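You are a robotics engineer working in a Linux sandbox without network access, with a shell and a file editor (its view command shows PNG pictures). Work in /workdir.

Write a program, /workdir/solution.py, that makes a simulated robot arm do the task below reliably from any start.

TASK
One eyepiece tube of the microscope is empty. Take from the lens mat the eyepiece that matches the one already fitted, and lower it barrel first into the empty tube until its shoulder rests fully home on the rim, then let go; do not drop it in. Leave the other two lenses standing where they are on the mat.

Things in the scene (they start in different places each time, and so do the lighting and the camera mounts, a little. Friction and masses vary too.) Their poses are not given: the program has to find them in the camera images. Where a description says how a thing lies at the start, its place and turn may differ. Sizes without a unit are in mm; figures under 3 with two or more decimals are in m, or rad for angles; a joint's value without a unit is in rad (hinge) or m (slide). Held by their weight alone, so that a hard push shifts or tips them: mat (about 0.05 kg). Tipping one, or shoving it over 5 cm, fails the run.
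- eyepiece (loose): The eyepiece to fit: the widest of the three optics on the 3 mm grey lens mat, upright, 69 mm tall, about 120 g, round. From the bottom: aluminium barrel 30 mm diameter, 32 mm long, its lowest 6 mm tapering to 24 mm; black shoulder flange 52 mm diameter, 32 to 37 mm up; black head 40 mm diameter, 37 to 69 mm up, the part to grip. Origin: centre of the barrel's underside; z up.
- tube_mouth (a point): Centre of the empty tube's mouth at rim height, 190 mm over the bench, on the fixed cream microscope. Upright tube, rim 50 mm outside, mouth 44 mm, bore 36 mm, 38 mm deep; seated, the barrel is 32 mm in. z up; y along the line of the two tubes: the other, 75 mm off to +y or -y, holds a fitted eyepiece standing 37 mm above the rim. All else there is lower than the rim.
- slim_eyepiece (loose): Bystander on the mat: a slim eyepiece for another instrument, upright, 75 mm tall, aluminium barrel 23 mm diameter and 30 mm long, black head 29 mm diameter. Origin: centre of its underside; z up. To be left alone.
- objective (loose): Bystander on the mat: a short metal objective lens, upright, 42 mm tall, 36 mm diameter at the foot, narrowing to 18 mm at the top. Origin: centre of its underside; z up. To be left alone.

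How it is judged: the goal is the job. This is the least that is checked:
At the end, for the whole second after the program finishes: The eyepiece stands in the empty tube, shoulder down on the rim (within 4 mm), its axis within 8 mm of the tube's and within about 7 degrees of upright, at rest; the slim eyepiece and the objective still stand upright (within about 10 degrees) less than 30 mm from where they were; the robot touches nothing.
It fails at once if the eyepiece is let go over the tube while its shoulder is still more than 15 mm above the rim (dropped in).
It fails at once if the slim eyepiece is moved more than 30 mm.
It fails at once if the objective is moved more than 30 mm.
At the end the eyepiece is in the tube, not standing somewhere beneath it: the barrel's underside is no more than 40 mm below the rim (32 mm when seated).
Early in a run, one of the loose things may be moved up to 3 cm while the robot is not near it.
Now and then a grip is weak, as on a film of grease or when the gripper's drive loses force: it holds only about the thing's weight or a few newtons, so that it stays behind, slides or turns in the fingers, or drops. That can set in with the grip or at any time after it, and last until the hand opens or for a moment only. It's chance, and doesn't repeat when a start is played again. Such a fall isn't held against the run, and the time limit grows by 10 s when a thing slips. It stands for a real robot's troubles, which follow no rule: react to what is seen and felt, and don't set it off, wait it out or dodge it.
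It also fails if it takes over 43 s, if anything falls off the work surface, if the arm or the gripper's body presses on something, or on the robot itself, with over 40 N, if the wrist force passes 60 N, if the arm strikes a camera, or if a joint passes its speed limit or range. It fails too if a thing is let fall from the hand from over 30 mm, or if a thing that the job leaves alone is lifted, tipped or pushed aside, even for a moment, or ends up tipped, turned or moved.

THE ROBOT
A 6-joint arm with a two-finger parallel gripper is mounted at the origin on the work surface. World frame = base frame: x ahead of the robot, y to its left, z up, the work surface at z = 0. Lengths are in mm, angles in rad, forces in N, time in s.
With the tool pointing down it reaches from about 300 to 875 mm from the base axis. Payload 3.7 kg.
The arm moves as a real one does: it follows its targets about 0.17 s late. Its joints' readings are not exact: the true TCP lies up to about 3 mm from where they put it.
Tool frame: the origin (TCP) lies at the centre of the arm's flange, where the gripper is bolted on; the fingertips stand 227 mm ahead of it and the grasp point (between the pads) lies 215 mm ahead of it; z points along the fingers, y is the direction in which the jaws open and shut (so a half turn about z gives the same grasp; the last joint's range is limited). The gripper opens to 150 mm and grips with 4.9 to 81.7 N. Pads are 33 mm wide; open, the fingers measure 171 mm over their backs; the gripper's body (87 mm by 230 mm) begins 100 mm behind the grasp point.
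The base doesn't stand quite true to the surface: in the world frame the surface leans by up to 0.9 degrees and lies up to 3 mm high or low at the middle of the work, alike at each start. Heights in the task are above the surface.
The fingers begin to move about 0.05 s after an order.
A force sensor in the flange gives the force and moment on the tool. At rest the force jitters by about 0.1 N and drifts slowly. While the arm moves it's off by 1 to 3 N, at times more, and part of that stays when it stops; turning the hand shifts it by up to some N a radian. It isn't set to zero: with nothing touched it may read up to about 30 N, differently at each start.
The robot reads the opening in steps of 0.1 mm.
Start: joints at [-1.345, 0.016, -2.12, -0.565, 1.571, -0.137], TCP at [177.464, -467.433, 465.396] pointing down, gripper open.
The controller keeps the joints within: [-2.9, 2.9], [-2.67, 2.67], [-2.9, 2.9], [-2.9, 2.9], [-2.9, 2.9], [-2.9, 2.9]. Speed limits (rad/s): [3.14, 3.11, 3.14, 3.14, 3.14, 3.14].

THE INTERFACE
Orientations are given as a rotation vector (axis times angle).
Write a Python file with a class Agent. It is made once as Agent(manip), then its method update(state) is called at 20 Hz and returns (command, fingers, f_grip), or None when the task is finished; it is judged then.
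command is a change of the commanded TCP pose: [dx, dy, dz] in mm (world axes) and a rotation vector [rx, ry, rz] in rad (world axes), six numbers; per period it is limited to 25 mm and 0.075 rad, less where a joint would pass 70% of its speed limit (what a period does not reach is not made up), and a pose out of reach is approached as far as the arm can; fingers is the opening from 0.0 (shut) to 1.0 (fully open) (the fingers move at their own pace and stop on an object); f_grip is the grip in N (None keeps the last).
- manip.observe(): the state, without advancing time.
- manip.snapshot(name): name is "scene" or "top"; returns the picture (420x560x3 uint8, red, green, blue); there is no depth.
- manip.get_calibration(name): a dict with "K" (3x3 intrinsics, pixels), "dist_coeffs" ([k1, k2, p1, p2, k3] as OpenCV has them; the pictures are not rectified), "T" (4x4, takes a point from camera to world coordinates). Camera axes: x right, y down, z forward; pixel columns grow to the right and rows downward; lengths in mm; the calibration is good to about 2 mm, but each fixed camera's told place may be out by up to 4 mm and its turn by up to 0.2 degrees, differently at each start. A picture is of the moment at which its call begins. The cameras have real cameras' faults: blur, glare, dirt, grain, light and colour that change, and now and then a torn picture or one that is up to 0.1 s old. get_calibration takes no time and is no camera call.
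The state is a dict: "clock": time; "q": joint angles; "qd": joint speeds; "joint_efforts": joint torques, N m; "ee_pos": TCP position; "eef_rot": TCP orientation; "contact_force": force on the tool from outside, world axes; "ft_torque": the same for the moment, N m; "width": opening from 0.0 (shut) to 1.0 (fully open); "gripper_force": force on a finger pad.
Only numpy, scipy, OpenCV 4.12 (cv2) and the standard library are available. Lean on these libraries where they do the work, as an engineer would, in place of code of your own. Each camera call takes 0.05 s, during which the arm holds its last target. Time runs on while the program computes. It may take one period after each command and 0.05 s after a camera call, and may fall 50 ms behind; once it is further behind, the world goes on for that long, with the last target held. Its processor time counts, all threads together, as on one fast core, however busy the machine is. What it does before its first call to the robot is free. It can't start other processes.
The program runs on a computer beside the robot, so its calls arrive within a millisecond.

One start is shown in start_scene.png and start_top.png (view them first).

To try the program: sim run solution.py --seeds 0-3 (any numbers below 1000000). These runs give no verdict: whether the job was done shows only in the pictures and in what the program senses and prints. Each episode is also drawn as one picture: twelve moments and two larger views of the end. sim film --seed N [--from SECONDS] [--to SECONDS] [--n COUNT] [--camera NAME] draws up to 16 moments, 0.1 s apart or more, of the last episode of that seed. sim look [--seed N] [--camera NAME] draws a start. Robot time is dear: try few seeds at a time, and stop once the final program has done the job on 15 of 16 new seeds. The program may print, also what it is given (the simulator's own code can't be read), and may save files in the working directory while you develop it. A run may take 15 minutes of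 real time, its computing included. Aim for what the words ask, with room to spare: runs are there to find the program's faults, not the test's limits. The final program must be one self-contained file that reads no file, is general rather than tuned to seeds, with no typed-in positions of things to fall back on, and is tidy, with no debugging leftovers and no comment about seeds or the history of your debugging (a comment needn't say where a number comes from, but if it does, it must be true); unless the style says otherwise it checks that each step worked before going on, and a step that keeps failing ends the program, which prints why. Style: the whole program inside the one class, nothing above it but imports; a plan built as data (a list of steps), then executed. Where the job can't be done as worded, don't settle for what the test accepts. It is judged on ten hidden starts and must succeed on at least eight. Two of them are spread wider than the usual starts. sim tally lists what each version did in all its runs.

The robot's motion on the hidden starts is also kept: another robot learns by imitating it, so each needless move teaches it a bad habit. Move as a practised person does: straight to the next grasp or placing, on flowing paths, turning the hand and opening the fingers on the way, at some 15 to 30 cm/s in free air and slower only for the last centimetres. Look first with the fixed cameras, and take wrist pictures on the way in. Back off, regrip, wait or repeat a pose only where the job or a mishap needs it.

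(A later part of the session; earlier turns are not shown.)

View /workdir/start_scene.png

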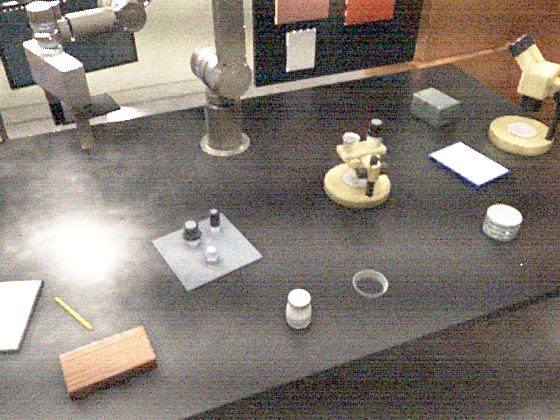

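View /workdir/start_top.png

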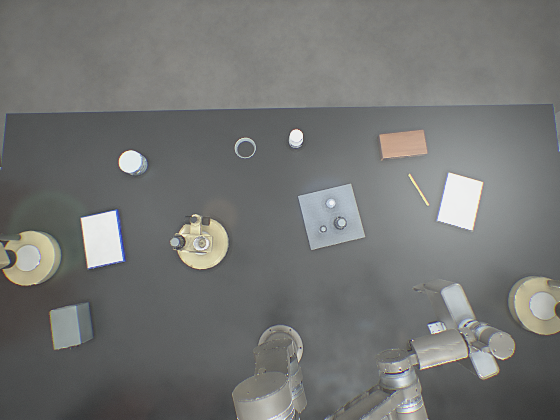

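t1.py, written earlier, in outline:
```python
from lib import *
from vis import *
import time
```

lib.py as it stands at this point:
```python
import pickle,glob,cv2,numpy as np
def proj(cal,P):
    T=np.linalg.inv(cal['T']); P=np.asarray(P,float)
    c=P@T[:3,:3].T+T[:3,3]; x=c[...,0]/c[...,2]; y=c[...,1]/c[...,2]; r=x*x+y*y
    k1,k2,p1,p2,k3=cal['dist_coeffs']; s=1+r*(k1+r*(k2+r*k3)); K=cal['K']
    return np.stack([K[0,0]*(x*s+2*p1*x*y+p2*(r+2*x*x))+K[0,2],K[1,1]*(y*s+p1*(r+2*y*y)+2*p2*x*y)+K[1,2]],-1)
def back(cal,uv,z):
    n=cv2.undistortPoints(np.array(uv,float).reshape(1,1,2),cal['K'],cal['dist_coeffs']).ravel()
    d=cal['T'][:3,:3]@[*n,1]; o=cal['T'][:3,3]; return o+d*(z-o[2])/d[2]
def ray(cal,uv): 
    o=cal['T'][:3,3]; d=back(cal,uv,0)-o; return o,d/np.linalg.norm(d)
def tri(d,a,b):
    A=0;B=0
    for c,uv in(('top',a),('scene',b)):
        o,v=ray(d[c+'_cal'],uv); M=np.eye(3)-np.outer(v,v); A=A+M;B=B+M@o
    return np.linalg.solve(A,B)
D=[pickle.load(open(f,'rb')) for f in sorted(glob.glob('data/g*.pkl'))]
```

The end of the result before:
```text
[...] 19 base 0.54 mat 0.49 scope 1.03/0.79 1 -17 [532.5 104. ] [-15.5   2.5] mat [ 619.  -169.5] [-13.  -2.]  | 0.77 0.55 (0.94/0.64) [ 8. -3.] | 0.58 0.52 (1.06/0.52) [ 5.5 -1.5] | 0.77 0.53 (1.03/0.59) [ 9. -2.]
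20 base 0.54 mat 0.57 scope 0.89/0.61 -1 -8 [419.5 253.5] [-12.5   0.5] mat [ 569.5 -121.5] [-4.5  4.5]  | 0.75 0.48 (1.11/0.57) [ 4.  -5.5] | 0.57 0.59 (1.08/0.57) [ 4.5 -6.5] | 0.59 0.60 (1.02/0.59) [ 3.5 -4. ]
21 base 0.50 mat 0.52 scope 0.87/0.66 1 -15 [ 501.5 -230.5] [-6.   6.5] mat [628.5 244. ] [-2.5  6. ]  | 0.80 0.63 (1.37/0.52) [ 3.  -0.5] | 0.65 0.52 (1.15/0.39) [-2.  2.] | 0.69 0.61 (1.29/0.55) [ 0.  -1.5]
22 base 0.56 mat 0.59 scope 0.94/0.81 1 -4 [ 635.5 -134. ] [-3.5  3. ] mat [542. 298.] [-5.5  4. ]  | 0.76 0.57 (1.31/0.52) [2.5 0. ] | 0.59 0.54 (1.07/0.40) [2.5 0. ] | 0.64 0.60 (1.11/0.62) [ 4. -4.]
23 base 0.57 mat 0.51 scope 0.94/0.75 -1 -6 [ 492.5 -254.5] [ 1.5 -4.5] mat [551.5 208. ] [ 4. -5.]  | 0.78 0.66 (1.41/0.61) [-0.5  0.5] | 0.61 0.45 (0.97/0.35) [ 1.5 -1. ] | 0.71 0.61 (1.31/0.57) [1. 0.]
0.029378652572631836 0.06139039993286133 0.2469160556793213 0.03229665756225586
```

```bash
cd /workdir; cat > t2.py <<'E'
from t1 import *
R=pickle.load(open('R.pkl','rb')); V=[load(d) for d in D]
def tot():
    S=0
    for v,r in zip(V,R):
        sh=v.shape('scope',r['s'])
        for c,f in zip(v.CAMERAS,r['f']):
            n=1
            S+=v.match(c,sh,f[1],r['t'],5,.5)[0]
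    return S/len(V)
G=Vis.G; best=tot(); print(best)
for it in range(3):
    for k in list(G):
        if k in('sgl','tr','bx','by'): continue
        for st in (1,-1):
            st*= (2 if k in('c0','c1','kz','k1','b0','b1','ph') else 1)
            while True:
                G[k]+=st; s=tot()
                if s>best+5e-4: best=s
                else: G[k]-=st; break
    print(best,G)
E
python t2.py
cat > t3.py <<'E'
from t1 import *
R=pickle.load(open('R.pkl','rb'))
ims=[]
for n in (14,19,4,6):
    v=load(D[n]); r=R[n]; col=[]
    for c,f in zip(v.CAMERAS,r['f']):
        p,o=v.template(c,v.shape('scope',r['s']),f[1],r['t']); at=v.project(c,f[1])[0]-o
        im=cv2.warpAffine(np.mean(D[n][c],0),np.float32([[4,0,-at[0]*4+1.5],[0,4,-at[1]*4+1.5]]),(400,500),flags=cv2.INTER_CUBIC)
        rot=Rotation.from_rotvec([0,0,r['t']]).as_matrix()
        for pts,_ in v.shape('scope',r['s']):
            u=(v.project(c,pts@rot.T+f[1])-at)*4+1.5
            cv2.polylines(im,[cv2.convexHull(np.rint(u).astype(np.int32))],True,(255,0,0))
        col.append(im)
    ims.append(np.vstack(col))
cv2.imwrite('a.png',np.clip(np.hstack(ims)[...,::-1],0,255).astype('uint8'))
E
python t3.py
```

View /workdir/a.png

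```text
1.0642413
1.2145141 {'br': 98, 'bh': 26, 'px': 81, 'pr': 10, 'ph': 157, 'cr': 20, 'c0': 87, 'c1': 138, 'kz': 111, 'kr': 14, 'k1': 42, 'bx': 27, 'by': 62, 'b0': 141, 'b1': 152, 'tr': 21, 'bore': 18, 'gl': 19, 'sgl': 10}
1.228385 {'br': 97, 'bh': 29, 'px': 81, 'pr': 10, 'ph': 157, 'cr': 20, 'c0': 91, 'c1': 140, 'kz': 111, 'kr': 14, 'k1': 42, 'bx': 27, 'by': 62, 'b0': 141, 'b1': 152, 'tr': 21, 'bore': 18, 'gl': 19, 'sgl': 10}
1.2289368 {'br': 97, 'bh': 30, 'px': 81, 'pr': 10, 'ph': 157, 'cr': 20, 'c0': 91, 'c1': 140, 'kz': 111, 'kr': 14, 'k1': 42, 'bx': 27, 'by': 62, 'b0': 141, 'b1': 152, 'tr': 21, 'bore': 18, 'gl': 19, 'sgl': 10}
```

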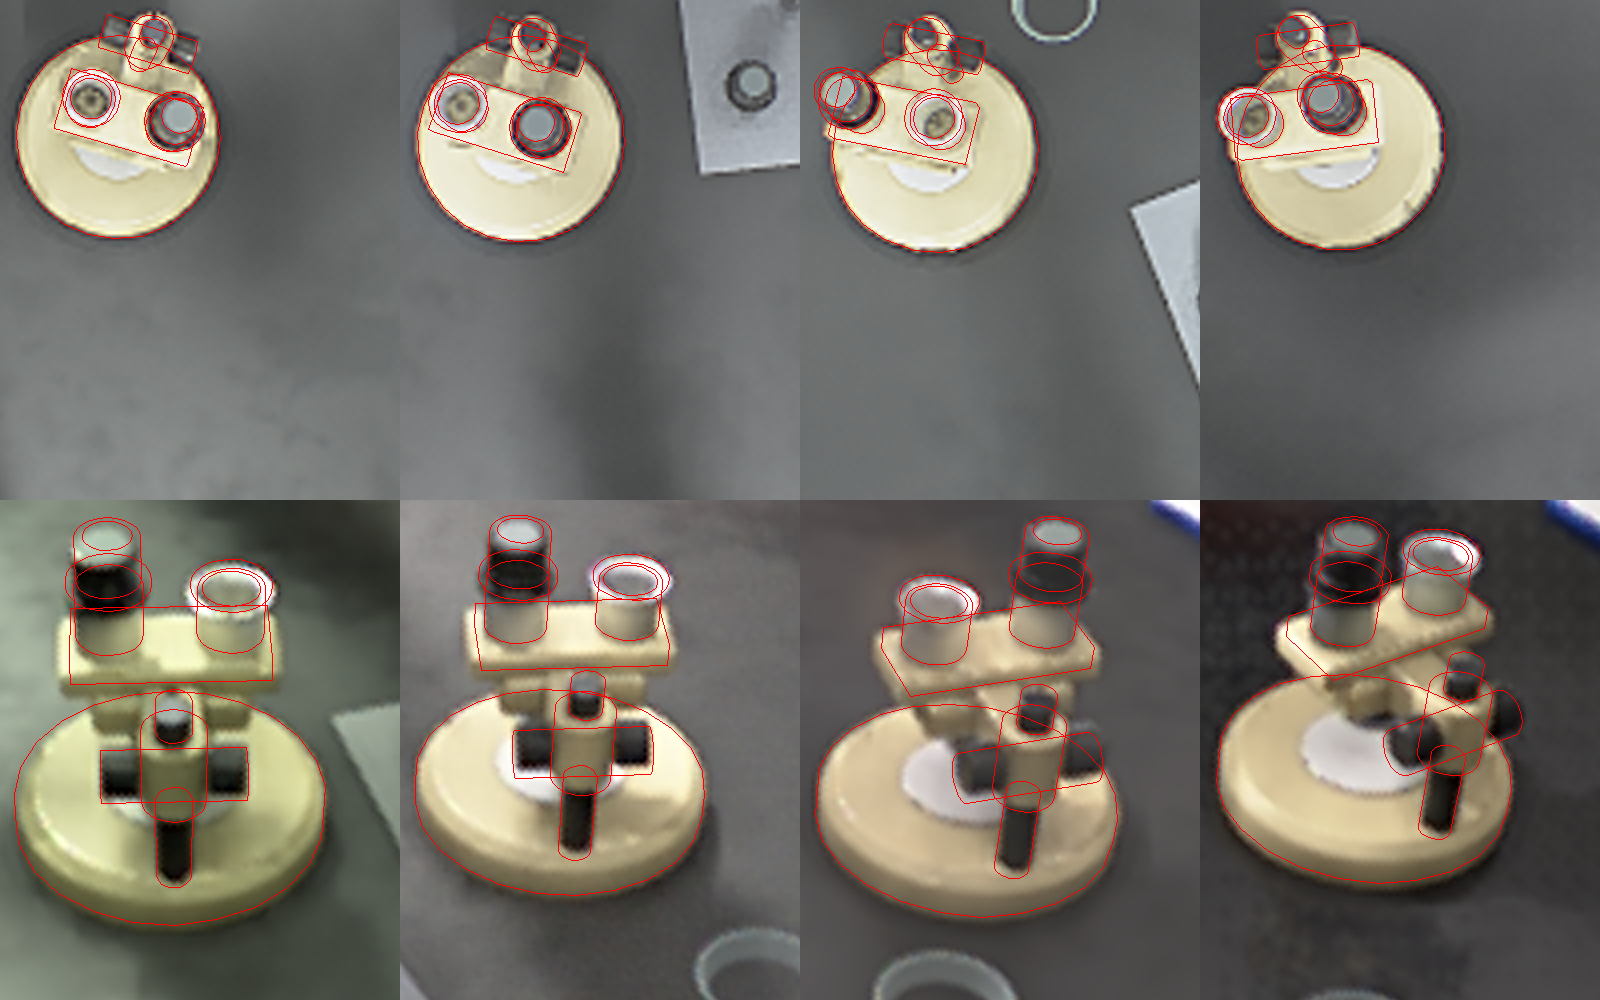

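```bash
cd /workdir; sed -i 's/G = dict(.*/G = dict(br=99,bh=26,px=80,pr=10,ph=158,cr=20,c0=90,c1=140,kz=111,kr=14,k1=42,bx=27,by=67,b0=138,b1=152,tr=21,bore=18,gl=16,sgl=10)/' vis.py
cat > t4.py <<'E'
from t1 import *
from scipy.ndimage import maximum_filter
R=pickle.load(open('R.pkl','rb')); V=[load(d) for d in D]
def trig(v,ps):
    A=0;B=0
    for c,p in zip(v.CAMERAS,ps):
        o=v.cal[c]['T'][:3,3]; u=(p-o)/np.linalg.norm(p-o); M=np.eye(3)-np.outer(u,u); A=A+M;B=B+M@o
    x=np.linalg.solve(A,B); return x,np.linalg.norm(M@(x-o))*2
X={k:[] for k in('full','head','eye','slim','objective')}
for n,(v,r) in enumerate(zip(V,R)):
    sh=v.shape('scope',r['s']); b=r['f'][0][1]
    t=max((sum(v.match(c,sh,f[1],u,12,1)[0] for c,f in zip(v.CAMERAS,r['f'])),u) for u in r['t']+np.radians(np.arange(-4,4.1,.5)))[1]
    m=Rotation.from_rotvec([0,0,t]).apply([0,r['s']*37.5,190])
    f=[v.match(c,sh,f[1],t,12,.5)[1] for c,f in zip(v.CAMERAS,r['f'])]
    h=[v.match(c,[sh[3]]+sh[6:],p,t,6,.5)[1] for c,p in zip(v.CAMERAS,f)]
    a,ga=trig(v,[p+m for p in f]); a2,gb=trig(v,[p+m for p in h])
    X['full'].append(a-[0,0,190]);X['head'].append(a2-[0,0,190])
    s=''
    for nm,k in(('eyepiece','eye'),('slim','slim'),('objective','objective')):
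        q=r['L'][nm][0][1]
        p=[v.match('top',v.shape(nm),q,0,8,.5),v.match('scene',v.shape(nm),q,0,22,.5)]
        e,ge=trig(v,[x[1]+[0,0,50] for x in p]); X[k].append(e-[0,0,53]); s+=' | %.2f %.2f %s %.1f'%(p[0][0],p[1][0],e-[0,0,53],ge)
    print(n,round(np.degrees(t),1),a,'%.1f'%ga,a2-a,s)
for k,x in X.items():
    x=np.array(x); A=np.c_[np.ones(len(x)),x[:,0]-550,x[:,1]]; c=np.linalg.lstsq(A,x[:,2])[0]; print(k,np.round(c*[1,1000,1000],1),(A@c-x[:,2]).std())
print(np.array(X['head'])[:,2]-np.array(X['eye'])[:,2]-0.014*(np.array(X['head'])[:,1]-np.array(X['eye'])[:,1]))
E
python t4.py
```

```text
0 -16.0 [ 542.7 -244.5  193.3] 0.5 [-0.2 -1.2 -0.3]  | 0.74 0.69 [586.9 162.9   8.4] 1.4 | 0.43 0.54 [497.3 224.4   8.7] 0.3 | 0.66 0.67 [541.6 330.3   9.3] 0.6
1 19.0 [454.2 315.6 193.6] 3.6 [-0.2 -0.9 -1.2]  | 0.61 0.61 [ 630.9 -157.7   -8.9] 4.1 | 0.56 0.47 [520.4 -38.4  -4.4] 4.8 | 0.49 0.57 [629.3 -72.9  -9.1] 0.0
2 4.0 [588.4 137.8 195.1] 1.1 [-0.5 -0.3 -0.2]  | 0.74 0.40 [ 513.  -210.5   -8.1] 1.7 | 0.58 0.56 [ 638.9 -181.8    1.1] 1.1 | 0.69 0.61 [ 551.6 -128.7   -1.4] 0.5
3 -20.0 [ 506.2 -273.8  199.6] 2.5 [-0.5 -1.7 -0.4]  | 0.54 0.59 [642.4 111.1  14.2] 2.3 | 0.38 0.50 [559.8 115.2  15.7] 2.0 | 0.75 0.64 [637.2 195.   14.2] 2.1
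4 -9.5 [601.8 216.4 198.2] 3.8 [-0.8 -0.4 -0.7]  | 0.76 0.60 [463.8 -35.8   3.6] 3.6 | 0.58 0.58 [546.1 -66.8   4.6] 2.6 | 0.68 0.64 [ 481.8 -149.8    1.3] 1.1
5 -17.0 [ 580.9 -198.1  193.2] 0.2 [-0.7 -2.5  0.4]  | 0.77 0.54 [506.8 216.7   8.3] 4.1 | 0.59 0.71 [642.9 233.9   8.6] 2.4 | 0.71 0.62 [588.2 320.3   9.7] 2.6
6 7.5 [587.  316.  199.6] 4.1 [-0.5 -1.  -0.4]  | 0.73 0.62 [ 631.7 -307.8   -0.9] 2.9 | 0.60 0.53 [ 549.4 -404.9   -1. ] 2.4 | 0.60 0.61 [ 502.2 -312.4   -1.3] 1.0
7 -19.0 [ 474.7 -113.9  190.7] 0.1 [-0.4 -1.3 -1.4]  | 0.75 0.57 [511.8 169.    0.1] 2.0 | 0.58 0.53 [504.5  97.5   0.9] 2.1 | 0.54 0.56 [596.1 166.9   0.1] 2.0
8 -19.0 [ 479.9 -284.2  188.7] 3.7 [-0.2 -0.7 -0.4]  | 0.68 0.63 [478.6 169.4   2.2] 1.0 | 0.48 0.54 [332.7 127.4  -0.8] 4.2 | 0.48 0.53 [376.6 220.1   4.9] 3.7
9 12.0 [460.1 361.3 203.3] 0.1 [-0.5 -1.7  1. ]  | 0.71 0.54 [ 497.3 -135.7    3.7] 1.0 | 0.48 0.59 [ 550.7 -253.7    4.3] 0.6 | 0.36 0.61 [ 595.2 -147.     3.3] 1.8
10 -9.0 [454.6 225.6 200.7] 1.0 [-1.3 -0.9 -2. ]  | 0.78 0.47 [518.6 -21.9   1.1] 2.1 | 0.47 0.49 [ 496.9 -139.4    2.1] 2.5 | 0.52 0.51 [ 604.5 -137.7   -2.9] 0.2
11 -6.5 [582.8 169.6 193.7] 8.7 [-1.3 -0.9 -1.8]  | 0.74 0.53 [ 554.4 -266.6   -7.2] 7.9 | 0.66 0.42 [ 483.9 -378.3   -6.8] 8.0 | 0.60 0.48 [ 457.9 -266.2   -6.6] 11.9
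12 -16.5 [573.8 290.7 193.2] 5.7 [-0.4 -1.2 -1.1]  | 0.81 0.56 [ 451.6 -249.1   -6.7] 3.0 | 0.57 0.62 [ 486.  -321.8   -6.6] 2.3 | 0.54 0.51 [ 387.8 -326.    -7.3] 7.2
13 -13.0 [623.7 202.6 191.8] 2.0 [-1.3 -1.1  0.2]  | 0.73 0.60 [ 536.8 -193.6   -8.4] 1.5 | 0.55 0.56 [ 536.4 -264.   -11. ] 1.7 | 0.71 0.54 [ 459.8 -180.   -11.6] 1.5
14 -16.5 [566.2 -78.5 195.2] 5.8 [-1.4 -1.9 -1.6]  | 0.75 0.66 [663.2 137.5   6.7] 5.4 | 0.54 0.63 [561.5 185.5   7.7] 3.3 | 0.75 0.66 [560.1  76.9   2.7] 2.8
15 14.5 [640.2 208.5 197. ] 1.7 [-1.8 -1.4 -0.7]  | 0.76 0.59 [ 460.5 -327.6   -3. ] 2.0 | 0.62 0.53 [ 537.9 -298.4   -5.1] 0.7 | 0.60 0.57 [ 475.5 -217.2   -3.2] 1.3
16 -16.5 [ 580.  -251.3  194.7] 3.9 [-0.8 -1.5 -0.6]  | 0.76 0.45 [422.4 303.7  10.7] 3.6 | 0.62 0.50 [535.  337.1  11.7] 3.7 | 0.49 0.39 [446.8 396.3  -8. ] 18.6
17 11.0 [ 444.9 -238.7  187.5] 4.4 [ 0.3 -2.3 -1.5]  | 0.76 0.52 [593.2 285.   -1.4] 3.1 | 0.58 0.65 [664.6 181.   -2.1] 1.6 | 0.72 0.60 [732.6 256.9  -4.4] 0.8
18 2.0 [443.  117.  192.4] 1.7 [-1.  -1.4 -1.4]  | 0.77 0.28 [ 476.3 -274.5  -10.7] 1.7 | 0.27 0.58 [ 540.7 -353.1   15.8] 6.4 | 0.71 0.63 [ 579.  -246.1   -3.4] 1.4
19 -16.5 [539.8 136.8 198.6] 3.8 [-0.5 -0.5 -0. ]  | 0.75 0.60 [ 578.5 -125.2    0.5] 6.0 | 0.57 0.51 [ 667.7 -167.5    4.4] 5.5 | 0.77 0.54 [ 579.2 -228.6    2.5] 5.7
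20 -9.5 [411.9 214.3 195.9] 1.8 [-1.1 -1.1 -0.8]  | 0.72 0.52 [591.1 -68.7   1. ] 1.0 | 0.55 0.60 [ 622.  -149.1    0.2] 0.6 | 0.57 0.60 [ 506.5 -152.3    2. ] 1.3
21 -14.5 [ 510.3 -190.3  192.1] 4.3 [ 0.1 -2.5 -0.3]  | 0.77 0.64 [619.3 164.7   0.8] 5.2 | 0.66 0.52 [580.5 287.    4.5] 5.6 | 0.68 0.61 [674.9 249.5   1.4] 4.2
22 -4.5 [637.4 -96.  191. ] 1.1 [-0.2 -1.3 -1. ]  | 0.75 0.59 [516.1 287.1   4.8] 3.0 | 0.58 0.53 [587.4 275.6   2.9] 1.5 | 0.64 0.61 [508.8 358.6   1.3] 0.3
23 -6.0 [ 487.7 -294.4  183.5] 2.9 [-0.5 -1.8 -1.7]  | 0.76 0.67 [548.8 243.8  -2.6] 2.2 | 0.59 0.46 [496.5 155.3  -5.4] 3.5 | 0.70 0.61 [603.3 192.4  -6.2] 2.9
full [ 4.   3.  11.1] 3.551730935515317
head [ 3.3  5.3 11.3] 3.8954566543213267
eye [ 0.5  6.4 20.2] 4.825339233350878
slim [ 2.5 19.2 10.9] 6.149040004776623
objective [-0.6  8.   9.2] 5.621757790018085
[ 0.4  4.7  8.2  0.4  0.3  1.2  1.4  3.2  2.5  3.7  4.2  3.   1.2  4.8 -0.1  1.8  1.2  4.7  6.3  4.4  0.2  6.1  0.6  2. ]
```

```bash
cd /workdir; cat > solution.py <<'E'
import cv2
import numpy as np
from scipy.ndimage import maximum_filter
from scipy.spatial.transform import Rotation


class Agent:
    """Fits the wide eyepiece into the microscope's empty tube."""

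    CAMERAS = ("top", "scene")
    PERIOD = 0.05
    UP = np.array([0.0, 0.0, 1.0])

    REACH = (300.0, 875.0)
    TOOL_LENGTH = 215.0
    FULL_OPENING = 150.0
    OPENING = 68.0
    RELEASE_OPENING = 54.0
    GRIP_FORCE = 25.0
    SPEED, CREEP, ACCELERATION, TURN_RATE = 280.0, 25.0, 600.0, 1.2

    MAT_HALF, MAT_TOP = 110.0, 3.0
    RIM_HEIGHT, TUBE_OFFSET, POST_OFFSET = 190.0, 37.5, 80.0
    BARREL, HEAD_WIDTH, GRIP_HEIGHT = 32.0, 40.0, 56.0
    BYSTANDERS = {"slim": (14.5, 75.0), "objective": (18.0, 42.0)}
    TRIES = 4

    def __init__(self, manip):
        cv2.setNumThreads(1)
        self.manip = manip
        self.calibration = {camera: manip.get_calibration(camera) for camera in self.CAMERAS}
        self.grey, self.edges = {}, {}
        self.state = None
        self.opening = self.FULL_OPENING
        self.speed = 0.0
        self.plan = [
            ("look", self.look),
            ("reach", self.reach),
            ("grip", self.grip),
            ("carry", self.carry),
            ("insert", self.insert),
            ("release", self.release),
        ]
        self.commands = self.execute()

    def update(self, state):
        if self.state is None:
            self.target = state["ee_pos"] - self.TOOL_LENGTH * self.UP
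            self.attitude = Rotation.from_rotvec(state["eef_rot"])
            jaws = self.attitude.apply([0, 1, 0])
            self.yaw = np.arctan2(jaws[1], jaws[0])
            self.wrist_zero = state["q"][5] + self.yaw - np.arctan2(self.target[1], self.target[0])
        self.state = state
        return next(self.commands, None)

    def execute(self):
        names = [name for name, _ in self.plan]
        failures = dict.fromkeys(names, 0)
        index = 0
        while index < len(self.plan):
            name, step = self.plan[index]
            trouble = yield from step()
            if trouble is None:
                index += 1
                continue
            reason, resume = trouble
            failures[name] += 1
            if resume is None or failures[name] >= self.TRIES:
                print(f"Giving up at '{name}': {reason}.")
                return
            print(f"'{name}' failed: {reason}; going on from '{resume}'.")
            index = names.index(resume)
        print("The eyepiece is seated.")

    # ---- steps

    def look(self):
        self.photograph(self.CAMERAS, 4)
        yield self.command(self.target)
        if not self.find_microscope():
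            return "the microscope is not to be seen", "look"
        if not self.find_lenses():
            return "the eyepiece is not to be seen on the mat", "look"

    def reach(self):
        self.opening = self.OPENING
        while True:
            grasp = self.lenses["eyepiece"] + self.GRIP_HEIGHT * self.UP
            yaw = self.best_yaw(grasp)
            path = self.route(grasp, yaw, rise=0.0, drop=45.0)
            for tick, command in enumerate(self.follow(path)):
                yield command
                gap = np.linalg.norm(self.position() - grasp)
                if 80 < gap < 260 and tick % 4 == 3 and self.track_lenses():
                    break
            else:
                break
        yield from self.settle()

    def grip(self):
        self.opening = 0.0
        widths = []
        for _ in range(40):
            yield self.command(self.target)
            widths.append(self.width())
            if len(widths) > 4 and np.ptp(widths[-3:]) < 0.3:
                break
        if not self.holding():
            return f"the fingers stopped at {self.width():.0f} mm", None

    def carry(self):
        hover = self.mouth + (self.GRIP_HEIGHT + 12.0) * self.UP
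        path = self.route(hover, self.yaw, rise=15.0, drop=20.0, loaded=True)
        for command in self.follow(path, end_speed=self.CREEP):
            yield command
            if not self.holding():
                return "lost", None

    def insert(self):
        for _ in range(8):
            yield self.command(self.target - 0.6 * self.UP)
        tare = self.state["contact_force"].copy()
        for _ in range(200):
            force = self.state["contact_force"] - tare
            side = force * (1, 1, 0)
            step = np.zeros(3)
            if np.linalg.norm(side) > 2.0:
                step += side / np.linalg.norm(side) * 0.3
            if force[2] > 6:
                if self.position()[2] < self.mouth[2] + self.GRIP_HEIGHT - self.BARREL + 10:
                    break
            else:
                step[2] = -0.6
            yield self.command(self.target + step)
        for _ in range(10):
            yield self.command(self.target)

    def release(self):
        self.opening = self.RELEASE_OPENING
        for _ in range(20):
            yield self.command(self.target)
            if self.width() > self.RELEASE_OPENING - 3:
                break
        yield from self.follow(self.line(self.target + 80 * self.UP))
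        yield from self.settle()

    # ---- motion

    def position(self):
        return self.state["ee_pos"] + Rotation.from_rotvec(self.state["eef_rot"]).apply([0, 0, self.TOOL_LENGTH])

    def width(self):
        return self.state["width"] * self.FULL_OPENING

    def holding(self):
        return abs(self.width() - self.HEAD_WIDTH) < 4.0

    def command(self, target, yaw=None):
        self.yaw = self.yaw if yaw is None else yaw
        attitude = Rotation.from_euler("xz", [np.pi, self.yaw + np.pi / 2])
        tool = [0, 0, self.TOOL_LENGTH]
        shift = target - attitude.apply(tool) - self.target + self.attitude.apply(tool)
        turn = (attitude * self.attitude.inv()).as_rotvec()
        self.target, self.attitude = np.array(target), attitude
        return np.r_[shift, turn], self.opening / self.FULL_OPENING, self.GRIP_FORCE

    def settle(self):
        for _ in range(12):
            if np.linalg.norm(self.position() - self.target) < 1.5:
                return
            yield self.command(self.target)

    def line(self, goal):
        return np.linspace(np.r_[self.target, self.yaw], np.r_[goal, self.yaw], 30)

    def follow(self, path, end_speed=0.0):
        lengths = np.maximum(np.linalg.norm(np.diff(path[:, :3], axis=0), axis=1),
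                             np.abs(np.diff(path[:, 3])) * self.SPEED / self.TURN_RATE)
        along = np.r_[0, np.cumsum(lengths)]
        done = 0.0
        while done < along[-1]:
            left = along[-1] - done
            self.speed = min(self.SPEED, self.speed + self.ACCELERATION * self.PERIOD,
                             np.sqrt(end_speed ** 2 + 0.8 * self.ACCELERATION * left))
            done += self.speed * self.PERIOD
            pose = [np.interp(done, along, column) for column in path.T]
            yield self.command(np.array(pose[:3]), pose[3])
        self.speed = end_speed

    def obstacles(self):
        """Upright cylinders to keep clear of, as rows of x, y, top and radius."""
        local = np.array([(0, 0, 26, 100), (self.POST_OFFSET, 0, 165, 45), (0, 0, 152, 72),
                          (0, self.side * self.TUBE_OFFSET, self.RIM_HEIGHT, 25),
                          (0, -self.side * self.TUBE_OFFSET, self.RIM_HEIGHT + 37, 26)], float)
        rows = list(np.c_[self.turned(local[:, :3], self.heading) + self.microscope, local[:, 3]])
        for name, (radius, height) in self.BYSTANDERS.items():
            rows.append(np.r_[self.lenses[name] + height * self.UP, radius])
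        return np.array(rows)

    def clearance(self, poses, loaded=False):
        """Gap between the hand and the nearest obstacle at each pose (x, y, z, yaw)."""
        boxes = [(self.OPENING / 2 + 11, 17, -12), (self.OPENING / 2 + 25, 20, 40), (115, 44, 100)]
        if loaded:
            boxes.append((20, 20, -self.GRIP_HEIGHT))
        things = self.obstacles()
        offset = things[None, :, :3] - poses[:, None, :3]
        flat = (offset[..., 0] + 1j * offset[..., 1]) * np.exp(-1j * poses[:, 3:])
        gaps = []
        for half_length, half_width, bottom in boxes:
            beside = np.hypot(np.maximum(abs(flat.real) - half_length, 0), np.maximum(abs(flat.imag) - half_width, 0))
            gaps.append(np.maximum(beside - things[:, 3], bottom - offset[..., 2]))
        return np.min(gaps, axis=(0, 2))

    def best_yaw(self, grasp):
        yaws = self.yaw + np.radians(np.arange(-180, 181, 3))
        room = self.clearance(np.c_[np.tile(grasp, (len(yaws), 1)), yaws])
        merit = np.minimum(room, 28.0) - 4.0 * abs(yaws - self.yaw)
        for place in (grasp, self.mouth):
            merit[abs(self.wrist_zero + np.arctan2(place[1], place[0]) - yaws) > 2.6] = -np.inf
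        return yaws[merit.argmax()]

    def route(self, goal, yaw, rise, drop, loaded=False):
        """The lowest smooth arch to the goal that clears the obstacles, with plumb ends of the given lengths."""
        start = self.target
        first, last = start + rise * self.UP, goal + drop * self.UP
        across = (last - first) * (1, 1, 0)
        span = np.linalg.norm(across)
        t = np.linspace(0, 1, 60)[:, None]
        best = None
        lifts = np.arange(0.0, 281.0, 35.0)
        for lift_out, lift_in in sorted(((a, b) for a in lifts for b in lifts), key=sum):
            out = first + lift_out * self.UP + (0.15 * span * self.UP if rise else (last - first) / 3)
            into = last + (lift_in + 0.15 * span) * self.UP
            arch = (1 - t) ** 3 * first + 3 * t * (1 - t) ** 2 * out + 3 * t ** 2 * (1 - t) * into + t ** 3 * last
            radius = np.hypot(arch[:, :1], arch[:, 1:2])
            arch[:, :2] *= np.maximum(1.0, min(self.REACH[0] + 90, radius[0, 0], radius[-1, 0]) / radius)
            share = np.clip(t / 0.8, 0, 1)
            poses = np.c_[arch, self.yaw + (yaw - self.yaw) * share ** 2 * (3 - 2 * share)]
            room = self.clearance(poses, loaded)
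            wanted = np.minimum(35.0, np.minimum(room[0] + 0.15 * np.linalg.norm(arch - first, axis=1),
                                                 room[-1] + 0.15 * np.linalg.norm(arch - last, axis=1)))
            margin = (room - wanted).min()
            if best is None or margin > best[0] + 1.0:
                best = margin, poses
            if margin > -4.0:
                break
        return np.vstack([np.r_[start, self.yaw], best[1], np.r_[goal, yaw]])

    # ---- finding things

    def find_microscope(self):
        _, centre, _ = self.survey([self.drum(100, 0, 0)])
        models = {side: self.microscope_model(side) for side in (1, -1)}

        def merit(side, heading, step):
            return sum(self.match(camera, models[side], centre, heading, 20, step)[0] for camera in self.CAMERAS)

        side, heading = max(((side, heading) for side in models for heading in np.radians(np.arange(-180, 180, 10))),
                            key=lambda guess: merit(*guess, 2.5))
        heading = max(heading + np.radians(np.arange(-7, 8)), key=lambda turn: merit(side, turn, 1.25))
        if merit(side, heading, 1.25) < 0.55:
            return False
        mouth = self.turned([0, side * self.TUBE_OFFSET, self.RIM_HEIGHT], heading)
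        self.mouth_seen = {}
        for camera in self.CAMERAS:
            _, place = self.match(camera, models[side], centre, heading, 24, 1.0)
            _, place = self.match(camera, self.head_model(side), place, heading, 4, 0.25)
            self.mouth_seen[camera] = place + mouth
        self.mouth = self.triangulate(self.mouth_seen, self.RIM_HEIGHT)
        self.microscope, self.heading, self.side = self.mouth - mouth, heading, side
        return True

    def find_lenses(self):
        turns = np.radians(np.arange(0, 90, 5))
        _, centre, index = self.survey([self.turned(self.block(self.MAT_HALF, self.MAT_HALF, 0, 0), turn) for turn in turns])
        centre = centre + self.MAT_TOP * self.UP
        spots = self.grid(centre, 165, 3.0)
        free = abs(self.turned(spots - centre, -turns[index])).max(axis=1) < self.MAT_HALF
        self.lenses, self.lenses_seen = {}, {}
        for name in ("eyepiece", *self.BYSTANDERS):
            model = self.lens_model(name)
            above, aslant = (self.scores(camera, model, centre, 0.0, spots) for camera in self.CAMERAS)
            fit = free * (above + maximum_filter(aslant.reshape(111, 111), 9).ravel())
            if name == "eyepiece" and fit.max() < 0.7:
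                return False
            place = spots[fit.argmax()]
            free &= np.linalg.norm(spots - place, axis=1) > 38
            seen = {camera: self.match(camera, model, place, 0.0, span, 0.5)[1]
                    for camera, span in zip(self.CAMERAS, (6, 20))}
            self.lenses_seen[name] = seen["scene"]
            self.lenses[name] = self.triangulate(seen, self.MAT_TOP) if name == "eyepiece" else seen["top"]
        return True

    def track_lenses(self):
        self.photograph(["scene"], 1)
        moved = False
        for name, before in self.lenses_seen.items():
            model = self.lens_model(name)
            fit, place = self.match("scene", model, before, 0.0, 36, 1.0)
            stay, _ = self.match("scene", model, before, 0.0, 3, 1.0)
            if fit > 0.3 and fit > stay + 0.1:
                self.lenses[name] = self.lenses[name] + place - before
                self.lenses_seen[name] = place
                moved = True
        return moved

    def triangulate(self, seen, height):
        """The point nearest to both cameras' lines of sight and to the expected height."""
        rows, sides = [0.6 * self.UP], [0.6 * height]
        for (camera, point), weight in zip(seen.items(), (1.0, 0.8)):
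            sight = point - self.calibration[camera]["T"][:3, 3]
            across = weight * (np.eye(3) - np.outer(sight, sight) / (sight @ sight))
            rows.extend(across)
            sides.extend(across @ point)
        return np.linalg.lstsq(np.array(rows), np.array(sides), rcond=None)[0]

    # ---- models: lists of (corner points of a convex part, brightness), painted in order

    @staticmethod
    def drum(radius, low, high, at=(0, 0)):
        turn = np.linspace(0, 2 * np.pi, 24, endpoint=False)
        ring = at + radius * np.c_[np.cos(turn), np.sin(turn)]
        return np.vstack([np.c_[ring, np.full(len(ring), z)] for z in (low, high)])

    @staticmethod
    def block(half_x, half_y, low, high):
        return np.array([(x, y, z) for x in (-half_x, half_x) for y in (-half_y, half_y) for z in (low, high)], float)

    @staticmethod
    def turned(points, angle):
        return Rotation.from_rotvec([0, 0, angle]).apply(points)

    def lens_model(self, name):
        drums = {"eyepiece": [(15, 0, 32, 0.5), (26, 32, 37, 0.0), (20, 37, 68, 0.0), (16, 69, 69, 0.5)],
                 "slim": [(11.5, 0, 30, 0.5), (14.5, 30, 74, 0.0), (10, 75, 75, 0.5)],
                 "objective": [(18, 0, 10, 0.35), (15, 10, 34, 0.5), (9, 42, 42, 1.0)]}
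        return [(self.drum(*size), shade) for *size, shade in drums[name]]

    def head_model(self, side):
        empty, fitted = (0, side * self.TUBE_OFFSET), (0, -side * self.TUBE_OFFSET)
        rim = self.RIM_HEIGHT
        parts = [(self.block(27, 67, 138, 152), 0.9),
                 (self.drum(21, 152, rim - 4, empty), 0.85), (self.drum(21, 152, rim, fitted), 0.85),
                 (self.drum(25, rim - 3, rim, empty), 1.0), (self.drum(18, rim - 4, rim - 4, empty), 0.65)]
        return parts + [(points + (*fitted, rim - self.BARREL), shade) for points, shade in self.lens_model("eyepiece")[1:]]

    def microscope_model(self, side):
        post = (self.POST_OFFSET, 0)
        knobs = self.drum(14, -42, 42)[:, [0, 2, 1]] + (*post, 111)
        return [(self.drum(99, 0, 26), 0.9), (self.drum(10, 26, 90, post), 0.0), (knobs, 0.1),
                (self.drum(20, 90, 140, post), 0.9), (self.drum(10, 140, 158, post), 0.1)] + self.head_model(side)

    # ---- matching models to pictures

    def photograph(self, cameras, count):
        for camera in cameras:
            frames = [cv2.cvtColor(self.manip.snapshot(camera), cv2.COLOR_RGB2GRAY) for _ in range(count)]
            self.grey[camera] = np.mean(frames, axis=0, dtype=np.float32)
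            self.edges[camera] = self.edge_field(self.grey[camera])

    @staticmethod
    def gradient(grey, blur):
        grey = cv2.GaussianBlur(grey.astype(np.float32), (0, 0), blur)
        return cv2.merge([cv2.Sobel(grey, cv2.CV_32F, 1, 0), cv2.Sobel(grey, cv2.CV_32F, 0, 1)])

    def edge_field(self, grey):
        """Brightness gradients, levelled so that every clear edge counts alike and grain counts little."""
        slope = self.gradient(grey, 0.6)
        size = cv2.magnitude(*cv2.split(slope))
        return slope / (size + max(40.0, 2.5 * float(np.median(size[::4, ::4]))))[..., None]

    def edge_pattern(self, drawing, blur):
        slope = self.gradient(drawing, blur)
        return slope / np.linalg.norm(slope, axis=2).sum()

    def project(self, camera, points):
        calibration = self.calibration[camera]
        local = (np.reshape(points, (-1, 3)) - calibration["T"][:3, 3]) @ calibration["T"][:3, :3]
        return cv2.projectPoints(local, np.zeros(3), np.zeros(3), calibration["K"], calibration["dist_coeffs"])[0][:, 0]

    def template(self, camera, model, place, turn):
        """The model's edges as the camera would see them, and the pixel of its origin among them."""
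        pixels = self.project(camera, self.turned(np.vstack([points for points, _ in model] + [np.zeros(3)]), turn) + place)
        pixels -= np.floor(pixels.min(axis=0)) - 3
        width, height = np.ceil(pixels.max(axis=0)).astype(int) + 4
        canvas = np.full((4 * height, 4 * width), 100, np.uint8)
        corners = np.rint(16 * (4 * pixels + 1.5)).astype(np.int32)
        for outline, (_, shade) in zip(np.split(corners, np.cumsum([len(points) for points, _ in model])), model):
            cv2.fillConvexPoly(canvas, cv2.convexHull(outline), int(250 * shade), shift=4)
        return self.edge_pattern(cv2.resize(canvas, (width, height), interpolation=cv2.INTER_AREA), 0.5), pixels[-1]

    def scores(self, camera, model, place, turn, spots):
        """How well the model fits the camera's last picture at each of the spots, which lie about place."""
        pattern, origin = self.template(camera, model, place, turn)
        corners = self.project(camera, spots) - origin
        low = np.floor(corners.min(axis=0)).astype(int) - 2
        size = np.ceil(corners.max(axis=0)).astype(int) + 3 - low + pattern.shape[1::-1]
        window = cv2.warpAffine(self.edges[camera], np.c_[np.eye(2), -low], tuple(size), flags=cv2.INTER_NEAREST)
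        fit = cv2.matchTemplate(window, pattern, cv2.TM_CCORR)
        return cv2.remap(fit, np.float32(corners - low)[None], None, cv2.INTER_CUBIC)[0]

    @staticmethod
    def grid(centre, span, step):
        x, y = np.meshgrid(*[np.arange(-span, span + step / 2, step)] * 2)
        return centre + np.c_[x.ravel(), y.ravel(), np.zeros(x.size)]

    def match(self, camera, model, place, turn, span, step):
        spots = self.grid(place, span, step)
        fit = self.scores(camera, model, place, turn, spots)
        return fit.max(), spots[fit.argmax()]

    def survey(self, outlines):
        """Search the bench within reach for the best of some flat bright outlines: its fit, place and index."""
        step, half = 5.0, 34
        x, y = np.meshgrid(np.arange(100, 1000, step), np.arange(-900, 900, step), indexing="ij")
        pixels = self.project("top", np.c_[x.ravel(), y.ravel(), np.full(x.size, 10.0)])
        bench = self.edge_field(cv2.remap(self.grey["top"], np.float32(pixels).reshape(*x.shape, 2), None, cv2.INTER_LINEAR))
        x, y = x[half:-half, half:-half], y[half:-half, half:-half]
        in_reach = (np.hypot(x, y) > self.REACH[0]) & (np.hypot(x, y) < self.REACH[1])
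        fits = []
        for outline in outlines:
            canvas = np.zeros((2 * half + 1, 2 * half + 1), np.uint8)
            corners = np.rint(16 * (outline[:, 1::-1] / step + half)).astype(np.int32)
            cv2.fillConvexPoly(canvas, cv2.convexHull(corners), 255, cv2.LINE_AA, 4)
            fits.append(in_reach * cv2.matchTemplate(bench, self.edge_pattern(canvas, 0.8), cv2.TM_CCORR))
        index, row, column = np.unravel_index(np.argmax(fits), np.shape(fits))
        return fits[index][row, column], np.array([x[row, column], y[row, column], 0.0]), index
E
cat > wrap.txt <<'E'


_Base = Agent
import pickle, os, time
class _M:
    def __init__(s,m,a): s.m=m; s.a=a
    def get_calibration(s,c): return s.m.get_calibration(c)
    def observe(s): return s.m.observe()
    def snapshot(s,c):
        im=s.m.snapshot(c); s.a.pics.append((s.a.state['clock'],s.a.cur,c,im)); return im
class Agent(_Base):
    def __init__(s,m):
        s.pics=[]; s.log=[]; s.cur=''
        super().__init__(_M(m,s))
        s.plan=[(n,s.wrap(n,f)) for n,f in s.plan]
        s.key=int(abs(s.calibration['top']['T'][0,3])*1e4)
    def wrap(s,n,f):
        def g():
            s.cur=n; t=s.state['clock']
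            r=yield from f()
            print('  %s %.2f-%.2f'%(n,t,s.state['clock']),np.round(s.position(),1),'w %.1f'%s.width())
            s.hook(n)
            return r
        return g
    def hook(s,n):
        if n=='look' and hasattr(s,'lenses'): print('key',s.key,'mouth',s.mouth.round(1),{k:v.round(1).tolist() for k,v in s.lenses.items()})
        #HOOK
    def update(s,st):
        try: r=super().update(st)
        except Exception:
            import traceback; print(traceback.format_exc()); r=None
        s.log.append((s.cur,dict(st),s.target.copy(),s.position(),s.yaw))
        if r is None or 42<st['clock'] and len(s.log)%20==0:
            pickle.dump(dict(log=s.log,pics=s.pics,cal=s.calibration,attrs={k:v for k,v in s.__dict__.items() if k in('mouth','mouth_seen','lenses','lenses_seen','heading','side','microscope')}),open('runs/%d.pkl'%s.key,'wb'))
        return r
E
cat > mk.sh <<'E'
cat solution.py > dev.py; python - "$1" <<'P'
import sys
open('dev.py','a').write(open('wrap.txt').read().replace('#HOOK',sys.argv[1].replace(';;','\n        ')))
P
E
cat > pl.py <<'E'
import pickle,sys,numpy as np
np.set_printoptions(precision=1,suppress=True,linewidth=200,floatmode='fixed')
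r=pickle.load(open('runs/%s.pkl'%sys.argv[1],'rb')); t0,t1=float(sys.argv[2]),float(sys.argv[3]); k=int(sys.argv[4]) if len(sys.argv)>4 else 1
f0=r['log'][0][1]['contact_force'];m0=r['log'][0][1]['ft_torque']
for n,s,t,p,y in r['log'][::k]:
    if t0<=s['clock']<=t1: print('%.2f %-7s'%(s['clock'],n),p,'lag',t-p,'F',s['contact_force']-f0,'M',(s['ft_torque']-m0)*10,'w %.1f g %.1f q6 %.2f yaw %.2f'%(s['width']*150,s['gripper_force'],s['q'][5],y))
E
cat > off.py <<'E'
from lib import *
from solution import Agent
import time
np.set_printoptions(precision=1,suppress=True,linewidth=200)
class M:
    def __init__(s,d): s.d=d; s.i=0
    def get_calibration(s,c): return s.d[c+'_cal']
    def snapshot(s,c): s.i+=1; return s.d[c][s.i%5]
for n,d in enumerate(D):
    a=Agent(M(d)); t=time.process_time(); a.update(d['st']); a.update(d['st']); t1=time.process_time()
    g=a.lenses['eyepiece']+[0,0,56]; y=a.best_yaw(g); p=a.route(g,y,0,45); t2=time.process_time(); mv=a.track_lenses(); t3=time.process_time()
    a.target=g;a.yaw=y; q=a.route(a.mouth+[0,0,68],y,15,20,True)
    print(n,a.mouth,a.lenses['eyepiece'],a.lenses['slim'][:2],a.lenses['objective'][:2],'yaw %.0f room %.0f apex %.0f %.0f'%(np.degrees(y),a.clearance(p[-1:])[0],p[:,2].max(),q[:,2].max()),mv,'t %.2f %.3f %.3f %.3f'%(t1-t,t2-t1,t3-t2,time.process_time()-t3))
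E
mkdir -p runs; python off.py
```

```text
0 [ 542.3 -246.1  191.7] [586.3 163.7   7.3] [499.  226.5] [543.  333.5] yaw -159 room 55 apex 250 291 False t 0.55 0.001 0.012 0.001
1 [454.6 315.8 191.1] [ 631.5 -157.4   -1.9] [520.5 -36. ] [627.5 -72.5] yaw -159 room 46 apex 250 385 False t 0.46 0.001 0.013 0.014
2 [587.3 138.1 192.8] [ 513.7 -210.4   -0.9] [ 639.  -182.5] [ 551.  -128.5] yaw -159 room 32 apex 250 298 False t 0.47 0.001 0.011 0.003
3 [ 504.9 -275.7  195. ] [642.  112.4  10.3] [563. 119.] [640.5 200. ] yaw -135 room 28 apex 250 360 False t 0.50 0.001 0.013 0.006
4 [600.5 217.  193.9] [463.4 -36.3   4.7] [546. -68.] [ 483.  -149.5] yaw -156 room 28 apex 250 309 False t 0.52 0.000 0.012 0.001
5 [ 580.2 -200.5  191.6] [505.7 217.7   7.5] [644. 235.] [589.5 322.5] yaw -159 room 59 apex 250 292 False t 0.54 0.001 0.015 0.001
6 [585.4 316.1 195.1] [ 631.9 -308.8    2.8] [ 549. -406.] [ 502.  -313.5] yaw -159 room 53 apex 250 422 False t 0.55 0.001 0.015 0.007
7 [ 474.1 -115.4  189.5] [511.9 168.8   2.8] [504.  97.] [595.5 167.5] yaw -144 room 21 apex 281 317 False t 0.54 0.003 0.014 0.014
8 [ 480.1 -284.9  189.2] [478.3 170.6   4.2] [334. 129.] [377.5 223. ] yaw -159 room 55 apex 250 291 False t 0.49 0.001 0.014 0.001
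9 [459.  362.5 197.2] [ 497.2 -135.8    5. ] [ 551.5 -254. ] [ 595.5 -148.5] yaw -159 room 34 apex 250 452 False t 0.47 0.001 0.014 0.015
10 [453.  225.  194.9] [518.8 -21.8   3.3] [ 496.5 -137.5] [ 605.5 -138.5] yaw -159 room 66 apex 250 320 False t 0.50 0.000 0.013 0.002
11 [580.9 168.4 191.2] [ 554.7 -267.6   -0.2] [ 482.5 -380. ] [ 456.5 -272. ] yaw -159 room 32 apex 250 292 False t 0.49 0.000 0.014 0.001
12 [573.3 289.  191.1] [ 452.  -249.9   -0.3] [ 485.  -321.5] [ 387.  -328.5] yaw -159 room 37 apex 249 382 False t 0.49 0.001 0.014 0.004
13 [622.4 201.8 191.5] [ 537.1 -193.7   -1.1] [ 535. -261.] [ 459.5 -180.5] yaw -147 room 20 apex 250 301 False t 0.50 0.001 0.012 0.001
14 [564.5 -80.9 192. ] [663.2 137.9   6.2] [562.5 185. ] [560.  76.] yaw -159 room 48 apex 280 317 False t 0.47 0.003 0.012 0.002
15 [638.1 208.1 193.6] [ 461.4 -327.4    1.6] [ 537.5 -297. ] [ 475.5 -218. ] yaw -210 room 30 apex 249 350 False t 0.49 0.001 0.013 0.008
16 [ 579.5 -252.4  192.6] [421.  306.2   7.8] [537.  342.5] [442. 385.] yaw -159 room 31 apex 250 387 False t 0.52 0.001 0.012 0.005
17 [ 445.5 -240.9  187.8] [593.6 284.9   2.6] [664.5 180.5] [731.5 256. ] yaw -159 room 64 apex 274 409 False t 0.54 0.002 0.013 0.008
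18 [442.  115.5 190.5] [ 477.5 -274.4   -2.1] [ 518. -349.] [ 578.  -245.5] yaw -159 room 41 apex 249 300 False t 0.48 0.001 0.014 0.001
19 [539.5 137.4 194.4] [ 579.1 -124.7    3.4] [ 669.5 -165.5] [ 580. -226.] yaw -159 room 37 apex 250 395 False t 0.49 0.001 0.012 0.008
20 [410.5 214.  193.1] [590.8 -68.6   3. ] [ 621.5 -148. ] [ 505.5 -152. ] yaw -159 room 51 apex 250 299 False t 0.48 0.000 0.012 0.001
21 [ 510.1 -193.5  190.8] [619.2 164.8   3.1] [580.  285.5] [674.5 248.5] yaw -159 room 37 apex 250 299 False t 0.49 0.001 0.014 0.001
22 [637.7 -97.5 190.1] [515.2 288.3   5.1] [587.5 276. ] [509. 360.] yaw -141 room 23 apex 250 331 False t 0.53 0.000 0.013 0.015
23 [ 488.  -295.6  185.6] [549.2 243.9   1.7] [497. 156.] [603. 192.] yaw -159 room 33 apex 250 354 False t 0.53 0.000 0.012 0.015
```

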